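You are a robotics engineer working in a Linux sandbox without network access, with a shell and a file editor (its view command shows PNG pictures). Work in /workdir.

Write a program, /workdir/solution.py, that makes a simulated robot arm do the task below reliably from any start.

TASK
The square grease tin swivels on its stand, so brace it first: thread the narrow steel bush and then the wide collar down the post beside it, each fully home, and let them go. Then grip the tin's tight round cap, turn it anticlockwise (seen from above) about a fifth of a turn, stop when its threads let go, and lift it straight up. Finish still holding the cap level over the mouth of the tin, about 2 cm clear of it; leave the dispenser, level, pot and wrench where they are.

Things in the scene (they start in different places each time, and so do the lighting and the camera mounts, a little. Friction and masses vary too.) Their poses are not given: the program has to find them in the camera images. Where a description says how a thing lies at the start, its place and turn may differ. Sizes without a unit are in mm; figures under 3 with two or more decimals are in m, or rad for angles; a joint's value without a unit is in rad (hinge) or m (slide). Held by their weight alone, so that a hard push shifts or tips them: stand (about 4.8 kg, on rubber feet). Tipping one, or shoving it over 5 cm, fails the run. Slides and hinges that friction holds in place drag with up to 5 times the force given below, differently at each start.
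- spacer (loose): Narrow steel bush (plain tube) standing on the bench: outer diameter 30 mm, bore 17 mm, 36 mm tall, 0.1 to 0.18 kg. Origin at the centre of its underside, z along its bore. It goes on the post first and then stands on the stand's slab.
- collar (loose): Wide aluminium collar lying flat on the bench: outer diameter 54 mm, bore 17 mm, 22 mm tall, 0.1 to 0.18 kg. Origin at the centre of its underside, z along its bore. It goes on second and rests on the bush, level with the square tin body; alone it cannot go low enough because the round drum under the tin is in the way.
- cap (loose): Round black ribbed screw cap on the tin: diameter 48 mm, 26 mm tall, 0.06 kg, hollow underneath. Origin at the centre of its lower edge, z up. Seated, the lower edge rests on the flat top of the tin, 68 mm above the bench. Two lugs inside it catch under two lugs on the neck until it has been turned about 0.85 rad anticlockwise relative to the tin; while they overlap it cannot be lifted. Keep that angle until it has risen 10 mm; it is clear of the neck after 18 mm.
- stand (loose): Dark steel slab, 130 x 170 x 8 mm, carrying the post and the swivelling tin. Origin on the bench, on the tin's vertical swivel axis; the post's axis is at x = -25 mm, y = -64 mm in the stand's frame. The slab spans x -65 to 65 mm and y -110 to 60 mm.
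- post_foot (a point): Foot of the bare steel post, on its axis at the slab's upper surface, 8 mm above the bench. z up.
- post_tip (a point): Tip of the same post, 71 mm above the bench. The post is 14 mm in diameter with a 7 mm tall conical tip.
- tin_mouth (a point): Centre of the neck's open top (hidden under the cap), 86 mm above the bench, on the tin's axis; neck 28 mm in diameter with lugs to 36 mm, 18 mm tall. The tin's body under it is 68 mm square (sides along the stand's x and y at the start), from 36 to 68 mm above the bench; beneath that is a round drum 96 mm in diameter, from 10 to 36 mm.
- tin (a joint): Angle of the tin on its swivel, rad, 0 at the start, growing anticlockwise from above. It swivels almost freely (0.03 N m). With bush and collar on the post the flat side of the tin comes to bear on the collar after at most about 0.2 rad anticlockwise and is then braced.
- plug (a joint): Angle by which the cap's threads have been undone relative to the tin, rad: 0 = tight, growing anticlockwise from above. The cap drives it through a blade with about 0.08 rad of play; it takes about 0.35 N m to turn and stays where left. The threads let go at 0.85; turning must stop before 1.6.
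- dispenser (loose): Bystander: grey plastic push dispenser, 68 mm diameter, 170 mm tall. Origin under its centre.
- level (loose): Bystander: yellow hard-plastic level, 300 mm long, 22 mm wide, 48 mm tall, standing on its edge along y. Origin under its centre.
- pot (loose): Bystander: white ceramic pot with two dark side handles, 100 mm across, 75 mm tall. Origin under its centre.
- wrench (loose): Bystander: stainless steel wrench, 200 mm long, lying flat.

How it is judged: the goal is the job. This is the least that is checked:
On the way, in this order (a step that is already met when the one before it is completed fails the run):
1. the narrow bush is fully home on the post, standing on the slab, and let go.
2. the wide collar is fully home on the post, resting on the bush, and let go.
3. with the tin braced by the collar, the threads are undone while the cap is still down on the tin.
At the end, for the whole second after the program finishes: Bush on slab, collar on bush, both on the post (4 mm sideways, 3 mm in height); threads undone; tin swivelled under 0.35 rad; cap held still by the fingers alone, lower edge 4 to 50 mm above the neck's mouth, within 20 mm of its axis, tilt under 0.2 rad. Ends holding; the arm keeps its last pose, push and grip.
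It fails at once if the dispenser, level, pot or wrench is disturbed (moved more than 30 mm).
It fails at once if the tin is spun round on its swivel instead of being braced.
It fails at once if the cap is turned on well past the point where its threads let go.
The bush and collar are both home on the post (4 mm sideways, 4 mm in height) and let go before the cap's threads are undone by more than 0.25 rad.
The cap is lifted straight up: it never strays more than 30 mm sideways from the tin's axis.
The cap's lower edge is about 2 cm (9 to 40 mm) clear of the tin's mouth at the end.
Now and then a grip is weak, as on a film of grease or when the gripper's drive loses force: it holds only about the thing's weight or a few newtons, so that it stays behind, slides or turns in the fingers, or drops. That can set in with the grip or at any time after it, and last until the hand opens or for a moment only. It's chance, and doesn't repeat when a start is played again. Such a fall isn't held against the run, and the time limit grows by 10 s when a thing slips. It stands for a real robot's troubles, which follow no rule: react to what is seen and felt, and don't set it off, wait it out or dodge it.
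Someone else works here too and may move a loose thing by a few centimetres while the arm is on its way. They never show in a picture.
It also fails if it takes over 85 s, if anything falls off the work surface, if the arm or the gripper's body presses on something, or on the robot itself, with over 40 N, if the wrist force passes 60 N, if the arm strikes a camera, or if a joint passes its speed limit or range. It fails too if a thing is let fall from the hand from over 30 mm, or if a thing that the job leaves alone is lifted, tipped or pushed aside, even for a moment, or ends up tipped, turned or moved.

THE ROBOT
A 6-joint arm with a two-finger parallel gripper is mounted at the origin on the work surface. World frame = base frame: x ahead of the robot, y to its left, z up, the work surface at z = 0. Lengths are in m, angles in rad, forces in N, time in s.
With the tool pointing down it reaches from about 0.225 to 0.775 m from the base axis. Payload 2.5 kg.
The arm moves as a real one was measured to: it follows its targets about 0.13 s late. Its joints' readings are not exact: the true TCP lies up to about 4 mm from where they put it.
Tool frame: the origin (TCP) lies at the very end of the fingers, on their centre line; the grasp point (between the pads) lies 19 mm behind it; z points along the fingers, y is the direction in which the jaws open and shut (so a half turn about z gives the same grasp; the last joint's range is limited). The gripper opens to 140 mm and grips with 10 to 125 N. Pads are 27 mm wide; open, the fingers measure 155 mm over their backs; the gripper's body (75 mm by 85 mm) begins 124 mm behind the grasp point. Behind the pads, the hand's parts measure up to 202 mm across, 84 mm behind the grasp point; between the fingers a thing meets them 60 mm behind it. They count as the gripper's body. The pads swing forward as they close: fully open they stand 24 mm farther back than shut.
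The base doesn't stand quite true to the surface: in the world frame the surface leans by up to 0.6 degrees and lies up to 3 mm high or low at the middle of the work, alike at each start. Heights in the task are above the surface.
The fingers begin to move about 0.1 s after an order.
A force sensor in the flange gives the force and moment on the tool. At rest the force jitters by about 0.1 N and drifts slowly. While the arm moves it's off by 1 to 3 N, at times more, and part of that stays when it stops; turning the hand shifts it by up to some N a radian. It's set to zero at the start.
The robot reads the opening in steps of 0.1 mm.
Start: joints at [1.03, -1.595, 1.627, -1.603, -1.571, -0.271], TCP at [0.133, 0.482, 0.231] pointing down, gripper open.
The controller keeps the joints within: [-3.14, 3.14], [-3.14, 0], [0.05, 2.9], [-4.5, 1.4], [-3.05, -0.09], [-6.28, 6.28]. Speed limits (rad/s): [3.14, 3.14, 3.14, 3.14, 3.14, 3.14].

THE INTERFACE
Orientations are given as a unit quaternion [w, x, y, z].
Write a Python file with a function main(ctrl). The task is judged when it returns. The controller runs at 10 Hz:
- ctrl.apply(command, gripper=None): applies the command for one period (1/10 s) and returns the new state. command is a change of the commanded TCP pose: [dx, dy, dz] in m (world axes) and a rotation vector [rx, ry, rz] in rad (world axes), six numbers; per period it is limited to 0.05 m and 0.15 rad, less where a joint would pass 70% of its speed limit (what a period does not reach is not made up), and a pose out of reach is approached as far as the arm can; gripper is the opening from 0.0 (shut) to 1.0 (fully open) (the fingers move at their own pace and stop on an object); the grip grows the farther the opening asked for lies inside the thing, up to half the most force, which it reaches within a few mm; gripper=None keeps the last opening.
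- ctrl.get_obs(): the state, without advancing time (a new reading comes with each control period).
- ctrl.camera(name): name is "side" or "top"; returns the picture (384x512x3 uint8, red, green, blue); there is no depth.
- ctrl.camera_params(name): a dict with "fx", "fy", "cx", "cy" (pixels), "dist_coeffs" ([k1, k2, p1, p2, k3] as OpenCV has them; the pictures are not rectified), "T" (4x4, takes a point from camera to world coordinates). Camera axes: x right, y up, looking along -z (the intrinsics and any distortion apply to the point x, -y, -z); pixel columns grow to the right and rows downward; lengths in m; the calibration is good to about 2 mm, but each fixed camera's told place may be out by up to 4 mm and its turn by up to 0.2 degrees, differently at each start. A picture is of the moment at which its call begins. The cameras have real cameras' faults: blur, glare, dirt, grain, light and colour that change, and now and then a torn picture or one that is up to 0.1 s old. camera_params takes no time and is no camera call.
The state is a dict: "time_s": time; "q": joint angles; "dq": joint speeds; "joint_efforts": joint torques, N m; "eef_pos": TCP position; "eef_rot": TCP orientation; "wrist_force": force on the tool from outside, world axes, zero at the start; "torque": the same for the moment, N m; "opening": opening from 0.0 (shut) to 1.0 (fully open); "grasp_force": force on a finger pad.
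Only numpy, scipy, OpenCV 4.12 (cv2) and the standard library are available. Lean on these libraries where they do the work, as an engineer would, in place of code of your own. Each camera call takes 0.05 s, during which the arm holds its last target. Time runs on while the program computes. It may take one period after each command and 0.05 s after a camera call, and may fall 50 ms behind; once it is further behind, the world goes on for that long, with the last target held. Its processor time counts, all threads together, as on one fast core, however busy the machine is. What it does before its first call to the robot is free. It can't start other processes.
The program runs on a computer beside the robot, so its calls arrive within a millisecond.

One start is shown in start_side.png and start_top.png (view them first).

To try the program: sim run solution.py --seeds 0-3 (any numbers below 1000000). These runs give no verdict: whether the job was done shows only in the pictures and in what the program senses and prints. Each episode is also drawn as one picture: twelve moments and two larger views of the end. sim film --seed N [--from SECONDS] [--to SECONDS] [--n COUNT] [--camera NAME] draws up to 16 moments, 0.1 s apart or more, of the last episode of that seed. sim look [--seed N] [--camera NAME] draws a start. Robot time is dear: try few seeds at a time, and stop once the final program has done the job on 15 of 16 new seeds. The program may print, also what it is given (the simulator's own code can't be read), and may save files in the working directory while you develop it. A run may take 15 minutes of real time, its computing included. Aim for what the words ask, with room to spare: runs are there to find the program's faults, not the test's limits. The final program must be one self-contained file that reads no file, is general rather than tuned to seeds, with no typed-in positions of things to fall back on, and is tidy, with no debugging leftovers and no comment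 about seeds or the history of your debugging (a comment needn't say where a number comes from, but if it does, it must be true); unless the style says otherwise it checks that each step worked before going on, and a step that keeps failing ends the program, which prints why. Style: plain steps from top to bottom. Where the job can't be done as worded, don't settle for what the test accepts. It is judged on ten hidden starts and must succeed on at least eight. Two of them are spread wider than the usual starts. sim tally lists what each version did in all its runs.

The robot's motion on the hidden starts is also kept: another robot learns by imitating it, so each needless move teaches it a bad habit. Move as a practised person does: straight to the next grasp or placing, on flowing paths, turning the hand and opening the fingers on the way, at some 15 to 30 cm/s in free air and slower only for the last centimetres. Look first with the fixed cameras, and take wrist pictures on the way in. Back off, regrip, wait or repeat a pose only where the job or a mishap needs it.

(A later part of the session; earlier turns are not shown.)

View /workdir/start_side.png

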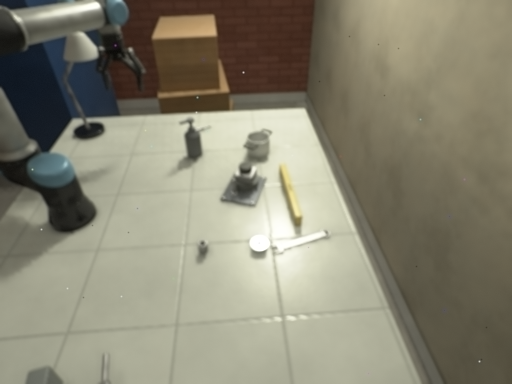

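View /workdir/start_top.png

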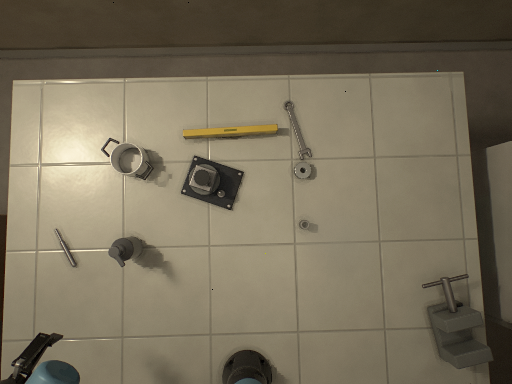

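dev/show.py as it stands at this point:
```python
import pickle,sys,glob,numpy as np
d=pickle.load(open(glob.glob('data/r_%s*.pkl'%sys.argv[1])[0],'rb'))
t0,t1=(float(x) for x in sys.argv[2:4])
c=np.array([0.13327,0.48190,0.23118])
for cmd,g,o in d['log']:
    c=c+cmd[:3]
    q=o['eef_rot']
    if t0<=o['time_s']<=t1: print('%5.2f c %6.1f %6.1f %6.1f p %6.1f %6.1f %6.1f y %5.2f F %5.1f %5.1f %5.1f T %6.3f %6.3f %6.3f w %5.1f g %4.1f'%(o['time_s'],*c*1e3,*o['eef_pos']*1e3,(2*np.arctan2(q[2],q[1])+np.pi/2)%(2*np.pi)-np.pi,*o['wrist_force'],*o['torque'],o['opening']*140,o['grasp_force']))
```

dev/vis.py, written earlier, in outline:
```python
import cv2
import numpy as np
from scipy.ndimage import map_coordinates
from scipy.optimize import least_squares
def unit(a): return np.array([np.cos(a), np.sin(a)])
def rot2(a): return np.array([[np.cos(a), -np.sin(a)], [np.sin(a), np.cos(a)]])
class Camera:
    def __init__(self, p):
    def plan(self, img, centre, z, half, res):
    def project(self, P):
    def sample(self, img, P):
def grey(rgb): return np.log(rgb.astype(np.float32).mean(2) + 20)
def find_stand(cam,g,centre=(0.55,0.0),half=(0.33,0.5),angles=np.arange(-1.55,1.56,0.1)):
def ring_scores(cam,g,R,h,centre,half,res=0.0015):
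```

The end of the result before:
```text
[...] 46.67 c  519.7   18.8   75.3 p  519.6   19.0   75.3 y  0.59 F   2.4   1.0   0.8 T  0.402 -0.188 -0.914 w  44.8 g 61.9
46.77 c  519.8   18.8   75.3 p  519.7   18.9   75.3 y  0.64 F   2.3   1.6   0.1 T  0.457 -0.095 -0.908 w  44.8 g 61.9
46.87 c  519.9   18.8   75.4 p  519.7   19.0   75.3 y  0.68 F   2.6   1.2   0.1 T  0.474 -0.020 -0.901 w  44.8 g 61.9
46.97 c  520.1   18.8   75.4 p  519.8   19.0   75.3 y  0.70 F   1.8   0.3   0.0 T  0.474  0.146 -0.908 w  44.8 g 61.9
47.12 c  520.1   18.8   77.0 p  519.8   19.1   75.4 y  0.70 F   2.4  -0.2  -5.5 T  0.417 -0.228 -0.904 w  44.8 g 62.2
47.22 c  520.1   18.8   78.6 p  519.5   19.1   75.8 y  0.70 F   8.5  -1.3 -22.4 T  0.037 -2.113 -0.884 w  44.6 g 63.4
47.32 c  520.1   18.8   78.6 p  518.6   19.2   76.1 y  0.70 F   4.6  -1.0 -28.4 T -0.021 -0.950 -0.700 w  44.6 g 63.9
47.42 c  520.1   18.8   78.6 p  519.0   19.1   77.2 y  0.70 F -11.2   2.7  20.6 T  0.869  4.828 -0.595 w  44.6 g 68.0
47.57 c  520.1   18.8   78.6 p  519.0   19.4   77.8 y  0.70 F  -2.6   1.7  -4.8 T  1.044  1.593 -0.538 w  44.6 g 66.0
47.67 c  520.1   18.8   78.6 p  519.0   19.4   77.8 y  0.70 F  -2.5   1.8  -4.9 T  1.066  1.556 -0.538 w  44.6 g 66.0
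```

```bash
cd /workdir; cat > dev/p3.py <<'E'
def main(ctrl):
    o=ctrl.get_obs();q=o['eef_rot']
    cur=np.r_[o['eef_pos'],2*np.arctan2(q[2],q[1])-np.pi/2]
    def st(p,gr=None):
        d=p-cur;cur[:]=p
        return ctrl.apply([*d[:3],0,0,d[3]],gr)
    def mv(p,n,gr=None):
        p=np.array(p);s=cur.copy()
        for i in range(1,n+1):
            u=i/n;o=st(s+(p-s)*u*u*(3-2*u),gr)
        return o
    mv([.3,.1,.22,-.3],18,0.0)
    for p in [(0.33,0.1),(0.33,-0.1),(0.48,-0.42),(0.66,-0.1),(0.64,0.1)]:
        mv([*p,.12,-.3],12);mv([*p,.009,-.3],7);f0=mv(cur,3)['wrist_force']
        while True:
            o=st(cur-[0,0,.0006,0])
            if o['wrist_force'][2]-f0[2]>3:break
        print(p,o['eef_pos'][2].round(4));ctrl.camera('side');ctrl.camera('top');mv([*p,.12,-.3],7)
E
cat dev/vis.py dev/p3.py dev/rec.py > dev/run.py; cp data/r_4740551.pkl data/probe4.pkl; sim run dev/run.py --seeds 4,9
```

View /workdir/pics/film_14_4.png

```text
seed 4: ran (26.6 s)
  peaks (forces smoothed over 0.04 s; joint_speed as a share of its limit): {'wrist_N': 39.54, 'joint_speed': 0.34}
  printed:
    (0.33, 0.1) 0.0016
    (0.33, -0.1) -0.0002
    (0.48, -0.42) -0.0029
    (0.66, -0.1) -0.0001
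    (0.64, 0.1) 0.0017
    key 4740551
seed 9: ran (26.5 s)
  peaks (forces smoothed over 0.04 s; joint_speed as a share of its limit): {'wrist_N': 39.64, 'joint_speed': 0.34}; upsets: ['spacer was moved 22 mm at 16.6 s']
  printed:
    (0.33, 0.1) 0.0015
    (0.33, -0.1) -0.0002
    (0.48, -0.42) -0.0028
    (0.66, -0.1) -0.0001
    (0.64, 0.1) 0.0017
    key 4808680
seed 4 drawn, picture: /workdir/pics/film_16_4.png
seed 9 drawn, picture: /workdir/pics/film_16_9.png
2 run
```

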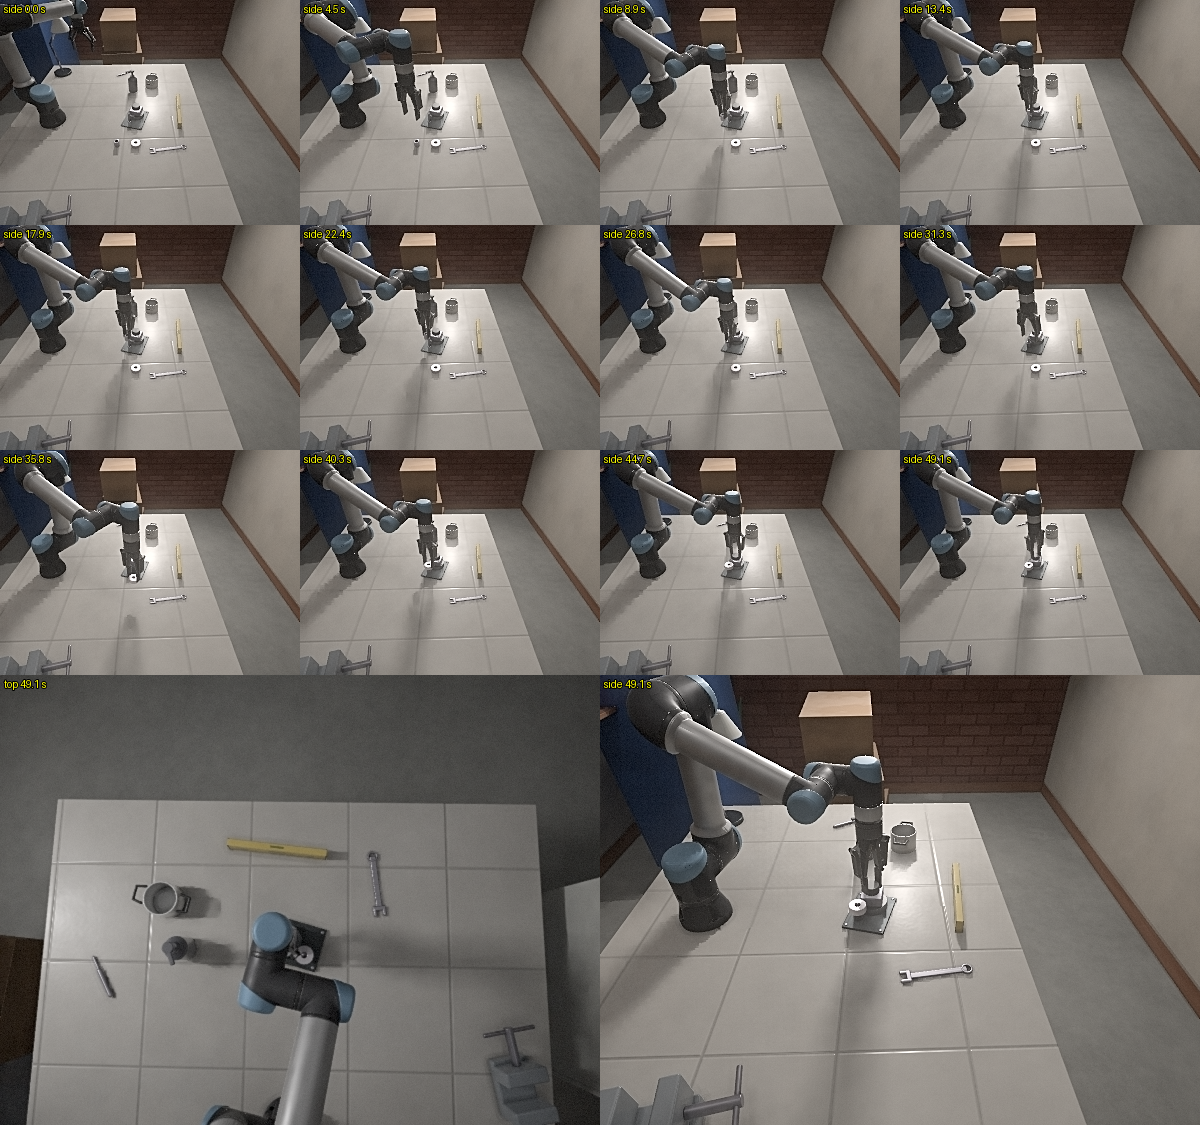

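```bash
cd /workdir; python3 dev/show.py 4808 16.3 16.9; cat > dev/t2.py <<'E'
import pickle,glob,time,sys
sys.path.insert(0,'dev')
from vis import *
D=[pickle.load(open(f,'rb')) for f in sorted(glob.glob('data/g*.pkl'))]
def find_wrench(cam,g,level):
    res=0.002;centre=np.array([0.58,-0.18])
    im,o=cam.plan(g,centre,0.005,0.36,res)
    gx,gy=(cv2.Sobel(im,cv2.CV_32F,*d,scale=1/8) for d in((1,0),(0,1)))
    m=gx*gx+gy*gy+0.04**2
    free=np.ones(im.shape,np.float32)
    for p in level[::5]: cv2.circle(free,tuple(int(v) for v in (p-o)/res),8,0,-1)
    c2,s2=(gx*gx-gy*gy)/m*free,2*gx*gy/m*free
    n=im.shape[0]//2;best=(-1,)
    for a in np.arange(0,np.pi,0.04):
        M=np.c_[rot2(a),np.array([n,n])-rot2(a)@[n,n]]
        e=cv2.warpAffine((-c2*np.cos(2*a)-s2*np.sin(2*a)).astype(np.float32),M,im.shape,flags=cv2.INTER_LINEAR|cv2.WARP_INVERSE_MAP)
        e=cv2.blur(e,(81,1))
        _,s,_,l=cv2.minMaxLoc(np.minimum(e[:-8],e[8:]))
        if s>best[0]:best=(s,o+res*(M@[l[0],l[1]+4,1]),a)
    return best
out=[]
for d in D:
    cam=Camera(d['top_p']);rgb=d['top'][0];g=grey(rgb)
    im,o=cam.plan(rgb,(0.58,0),0.04,(0.36,0.5),0.004);im=cv2.blur(im,(3,3)).astype(float)
    y=(im[...,:2].min(2)-im[...,2])/(im.sum(2)+60)
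    iy,ix=np.nonzero(y>np.median(y)+0.09);lv=o+np.c_[ix,iy]*0.004
    t=time.time();s,c,a=find_wrench(cam,g,lv);print(len(lv),s,c,a,time.time()-t)
    v=np.ascontiguousarray(rgb[...,::-1])
    for p in cam.project(np.c_[lv,lv[:,0]*0+.04]): v[int(p[1]),int(p[0])]=(255,0,0)
    e=cam.project([[*(c+k*0.1*unit(a)),0.005] for k in(-1,1)]).round().astype(int)
    cv2.line(v,e[0],e[1],(0,0,255));out.append(v[70:290,80:420])
cv2.imwrite('pics/o.png',cv2.resize(np.vstack([np.hstack(out[i:i+3]) for i in range(0,12,3)]),None,fx=1.5,fy=1.5))
# side tracker
for key,xy,R,h in(('r_4957457',(0.6725,-0.186),.015,.036),('r_4808680',(0.546,-0.171),.015,.036),('probe4',(0.517,-0.211),.027,.022),('probe4',(0.414,-0.21),.015,.036)):
    d=pickle.load(open('data/%s.pkl'%key,'rb'));cam=Camera(d['p']['side']);top=Camera(d['p']['top'])
    g0=grey(D[{'r_4957457':3,'r_4808680':9,'probe4':4}[key]]['side'][0])
    half=np.array([R+.008,R+.008+h/2]);c=np.array(xy)+[0,-h*.4]
    T,_=cam.plan(g0,c,h,half,.001)
    for t,n,im,p in d['im']:
        if n=='side' and (t<8 or key!='probe4' or (R>.02 and 28<t<37)):
            I,o=cam.plan(grey(im),c,h,half+.07,.001)
            r=cv2.matchTemplate(I,T,cv2.TM_CCOEFF_NORMED);_,s,_,l=cv2.minMaxLoc(r)
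            cv2.circle(r,l,15,0,-1)
            print(key,round(t,2),p.round(3),np.array(l)-70,round(s,2),r.max().round(2))
    im,o,b,r=ring_scores(top,grey(d['im'][-2][2]),R,h,xy,.06,.001)
    print(np.array(cv2.minMaxLoc(np.maximum(b,0)*np.maximum(r,0))[3])-60)
E
python3 dev/t2.py
```

View /workdir/pics/o.png

```text
16.30 c  508.2 -370.0  120.0 p  492.1 -398.9  119.8 y -0.30 F  -1.6  -1.9  -1.2 T -0.167  0.054  0.010 w   0.0 g  0.0
16.40 c  526.7 -337.0  120.0 p  505.6 -375.5  119.9 y -0.30 F  -0.0   0.6   0.1 T -0.159  0.052  0.001 w   0.0 g  0.0
16.50 c  547.8 -299.6  120.0 p  523.0 -345.0  120.0 y -0.30 F  -0.8  -1.7  -0.8 T -0.107  0.021  0.022 w   0.0 g  0.0
16.60 c  570.0 -260.0  120.0 p  543.3 -309.5  120.0 y -0.30 F   0.2  -1.0  -1.7 T -0.036 -0.016  0.018 w   0.0 g  0.0
16.70 c  592.3 -220.3  120.0 p  565.1 -271.1  120.1 y -0.30 F   0.4  -0.6  -2.0 T -0.005 -0.016  0.017 w   0.0 g  0.0
16.80 c  613.4 -182.9  120.0 p  587.1 -232.1  120.0 y -0.30 F  -0.7  -0.5  -0.1 T  0.038 -0.044  0.011 w   0.0 g  0.0
16.90 c  631.9 -150.0  120.0 p  608.1 -194.6  120.1 y -0.30 F  -0.4  -0.7  -1.3 T  0.073 -0.066  0.003 w   0.0 g  0.0
551 0.4950118362903595 [ 0.69042563 -0.26142591] 0.4 0.07013106346130371
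531 0.4334477186203003 [ 0.666 -0.22 ] 0.0 0.06723403930664062
463 0.5892452597618103 [ 0.68156342 -0.27049238] 0.12 0.06718587875366211
454 0.45145177841186523 [ 0.72211222 -0.29879444] 2.88 0.06826567649841309
463 0.5218253135681152 [ 0.69926478 -0.25022758] 0.12 0.07043695449829102
510 0.4487503170967102 [ 0.692 -0.258] 0.0 0.0669715404510498
501 0.6916427612304688 [ 0.722 -0.254] 0.0 0.0663611888885498
505 0.47482815384864807 [ 0.69836925 -0.32823198] 2.68 0.06972146034240723
511 0.5324040055274963 [ 0.73611888 -0.27872636] 2.92 0.06604218482971191
451 0.4942145347595215 [0.42166343 0.16024334] 1.72 0.06695890426635742
477 0.4756627380847931 [ 0.67877183 -0.31437308] 0.24 0.06600332260131836
312 0.46893054246902466 [ 0.7138092  -0.28291306] 3.12 0.06570887565612793
r_4957457 0.15 [0.133 0.482 0.231] [0 0] 1.0 0.75
r_4957457 0.45 [0.139 0.475 0.231] [0 0] 1.0 0.75
r_4957457 0.75 [0.153 0.458 0.23 ] [0 0] 1.0 0.75
r_4957457 1.05 [0.175 0.43  0.229] [0 0] 1.0 0.75
r_4957457 1.35 [0.205 0.394 0.227] [0 0] 1.0 0.75
r_4957457 1.65 [0.24  0.35  0.225] [0 0] 1.0 0.75
r_4957457 1.95 [0.28  0.301 0.223] [0 0] 1.0 0.75
r_4957457 2.25 [0.323 0.248 0.22 ] [0 0] 1.0 0.75
r_4957457 2.55 [0.368 0.192 0.218] [0 0] 1.0 0.75
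r_4957457 2.85 [0.414 0.135 0.215] [0 0] 1.0 0.75
r_4957457 3.15 [0.459 0.078 0.212] [0 0] 1.0 0.75
r_4957457 3.45 [0.504 0.023 0.21 ] [0 0] 1.0 0.75
r_4957457 3.75 [ 0.545 -0.028  0.207] [-12  21] 0.99 0.76
r_4957457 4.05 [ 0.583 -0.075  0.205] [-12  21] 1.0 0.76
r_4957457 4.35 [ 0.615 -0.115  0.203] [-12  21] 0.99 0.78
r_4957457 4.65 [ 0.641 -0.148  0.202] [-12  21] 0.99 0.8
r_4957457 4.95 [ 0.66  -0.171  0.201] [-13  20] 0.99 0.79
r_4957457 5.25 [ 0.67  -0.184  0.2  ] [-12  21] 0.99 0.81
r_4957457 5.4 [ 0.672 -0.186  0.2  ] [-12  21] 0.99 0.81
r_4957457 5.7 [ 0.672 -0.186  0.189] [-12  21] 0.99 0.81
r_4957457 6.0 [ 0.672 -0.186  0.163] [-12  21] 0.98 0.8
r_4957457 6.3 [ 0.672 -0.186  0.127] [-12  21] 0.99 0.81
r_4957457 6.6 [ 0.672 -0.186  0.088] [-13  16] 0.9 0.75
r_4957457 6.9 [ 0.672 -0.186  0.052] [-7 18] 0.75 0.7
r_4957457 7.2 [ 0.672 -0.186  0.025] [-7 19] 0.76 0.74
r_4957457 9.6 [ 0.672 -0.186  0.098] [-8 23] 0.96 0.76
r_4957457 9.9 [ 0.666 -0.174  0.1  ] [-8 25] 0.99 0.79
r_4957457 10.2 [ 0.652 -0.146  0.1  ] [-8 24] 0.99 0.78
r_4957457 10.5 [ 0.633 -0.108  0.1  ] [-8 24] 0.98 0.77
r_4957457 10.8 [ 0.613 -0.071  0.1  ] [-9 24] 0.99 0.76
r_4957457 11.1 [ 0.599 -0.042  0.1  ] [-9 24] 0.99 0.87
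r_4957457 11.8 [ 0.592 -0.029  0.1  ] [-8 24] 0.99 0.85
r_4957457 16.25 [ 0.594 -0.029  0.063] [-8 25] 0.99 0.76
r_4957457 16.95 [ 0.593 -0.029  0.066] [-8 25] 0.99 0.76
[-9 24]
r_4808680 5.4 [0.33  0.1   0.002] [0 0] 1.0 0.83
r_4808680 10.1 [ 0.33 -0.1  -0.  ] [0 0] 1.0 0.82
r_4808680 15.2 [ 0.48  -0.42  -0.003] [0 0] 1.0 0.84
r_4808680 19.9 [ 0.66 -0.1  -0.  ] [-19 -12] 1.0 0.84
r_4808680 24.3 [0.64  0.1   0.002] [-19  -9] 0.9 0.73
r_4808680 25.15 [0.641 0.1   0.113] [-19  -9] 0.94 0.79
[-18 -11]
probe4 0.05 [0.133 0.482 0.231] [0 0] 1.0 0.55
probe4 0.37 [0.134 0.48  0.231] [0 0] 1.0 0.55
probe4 0.87 [0.148 0.446 0.23 ] [0 0] 1.0 0.55
probe4 1.37 [0.178 0.373 0.226] [0 0] 1.0 0.55
probe4 1.87 [0.219 0.272 0.222] [0 0] 1.0 0.55
probe4 2.37 [0.266 0.158 0.217] [0 0] 1.0 0.55
probe4 2.87 [0.313 0.041 0.211] [0 0] 1.0 0.55
probe4 3.37 [ 0.356 -0.067  0.207] [0 0] 1.0 0.56
probe4 3.87 [ 0.39  -0.151  0.203] [0 0] 1.0 0.56
probe4 4.37 [ 0.41  -0.201  0.2  ] [0 0] 1.0 0.55
probe4 4.72 [ 0.414 -0.21   0.196] [0 0] 1.0 0.55
probe4 5.22 [ 0.414 -0.21   0.135] [0 0] 1.0 0.56
probe4 5.72 [ 0.414 -0.21   0.05 ] [0 0] 1.0 0.56
probe4 6.22 [ 0.414 -0.21   0.016] [0 0] 1.0 0.56
probe4 6.87 [ 0.414 -0.21   0.016] [0 0] 1.0 0.56
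probe4 7.12 [ 0.414 -0.21   0.02 ] [0 0] 1.0 0.57
probe4 7.62 [ 0.414 -0.21   0.076] [0 0] 1.0 0.56
probe4 29.92 [ 0.477 -0.03   0.03 ] [1 0] 0.87 0.56
probe4 30.42 [ 0.478 -0.03   0.096] [1 0] 0.97 0.57
probe4 30.77 [ 0.478 -0.032  0.119] [0 0] 0.98 0.58
probe4 31.27 [ 0.488 -0.079  0.115] [0 0] 1.0 0.56
probe4 31.77 [ 0.505 -0.154  0.106] [0 0] 1.0 0.56
probe4 32.27 [ 0.516 -0.206  0.101] [0 0] 1.0 0.57
probe4 32.52 [ 0.517 -0.211  0.097] [0 0] 1.0 0.56
probe4 33.02 [ 0.517 -0.211  0.057] [-1 -1] 0.9 0.55
probe4 33.52 [ 0.517 -0.211  0.012] [-3 -1] 0.85 0.52
probe4 33.77 [ 0.517 -0.211  0.007] [-2 -1] 0.84 0.51
probe4 34.42 [ 0.518 -0.211  0.008] [-8  0] 0.66 0.42
probe4 34.67 [ 0.517 -0.211  0.011] [-9  3] 0.63 0.43
probe4 35.17 [ 0.517 -0.211  0.073] [-13  65] 0.58 0.56
probe4 35.67 [ 0.516 -0.208  0.109] [-18  -3] 0.47 0.46
probe4 36.17 [ 0.506 -0.162  0.104] [-30  -3] 0.54 0.53
probe4 36.67 [ 0.491 -0.087  0.096] [-40  27] 0.62 0.54
[ 8 25]
probe4 0.05 [0.133 0.482 0.231] [0 0] 1.0 0.78
probe4 0.37 [0.134 0.48  0.231] [0 0] 0.99 0.79
probe4 0.87 [0.148 0.446 0.23 ] [0 0] 1.0 0.8
probe4 1.37 [0.178 0.373 0.226] [0 0] 0.99 0.79
probe4 1.87 [0.219 0.272 0.222] [0 0] 0.99 0.78
probe4 2.37 [0.266 0.158 0.217] [0 0] 0.99 0.77
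probe4 2.87 [0.313 0.041 0.211] [0 0] 1.0 0.77
probe4 3.37 [ 0.356 -0.067  0.207] [0 0] 0.99 0.77
probe4 3.87 [ 0.39  -0.151  0.203] [0 0] 0.99 0.77
probe4 4.37 [ 0.41  -0.201  0.2  ] [ 0 -1] 0.99 0.79
probe4 4.72 [ 0.414 -0.21   0.196] [0 0] 0.99 0.79
probe4 5.22 [ 0.414 -0.21   0.135] [ 0 -1] 0.99 0.76
probe4 5.72 [ 0.414 -0.21   0.05 ] [-45 -70] 0.86 0.69
probe4 6.22 [ 0.414 -0.21   0.016] [-41 -35] 0.6 0.56
probe4 6.87 [ 0.414 -0.21   0.016] [ 70 -24] 0.56 0.39
probe4 7.12 [ 0.414 -0.21   0.02 ] [ 70 -24] 0.56 0.38
probe4 7.62 [ 0.414 -0.21   0.076] [-15 -70] 0.62 0.58
[-4 55]
```

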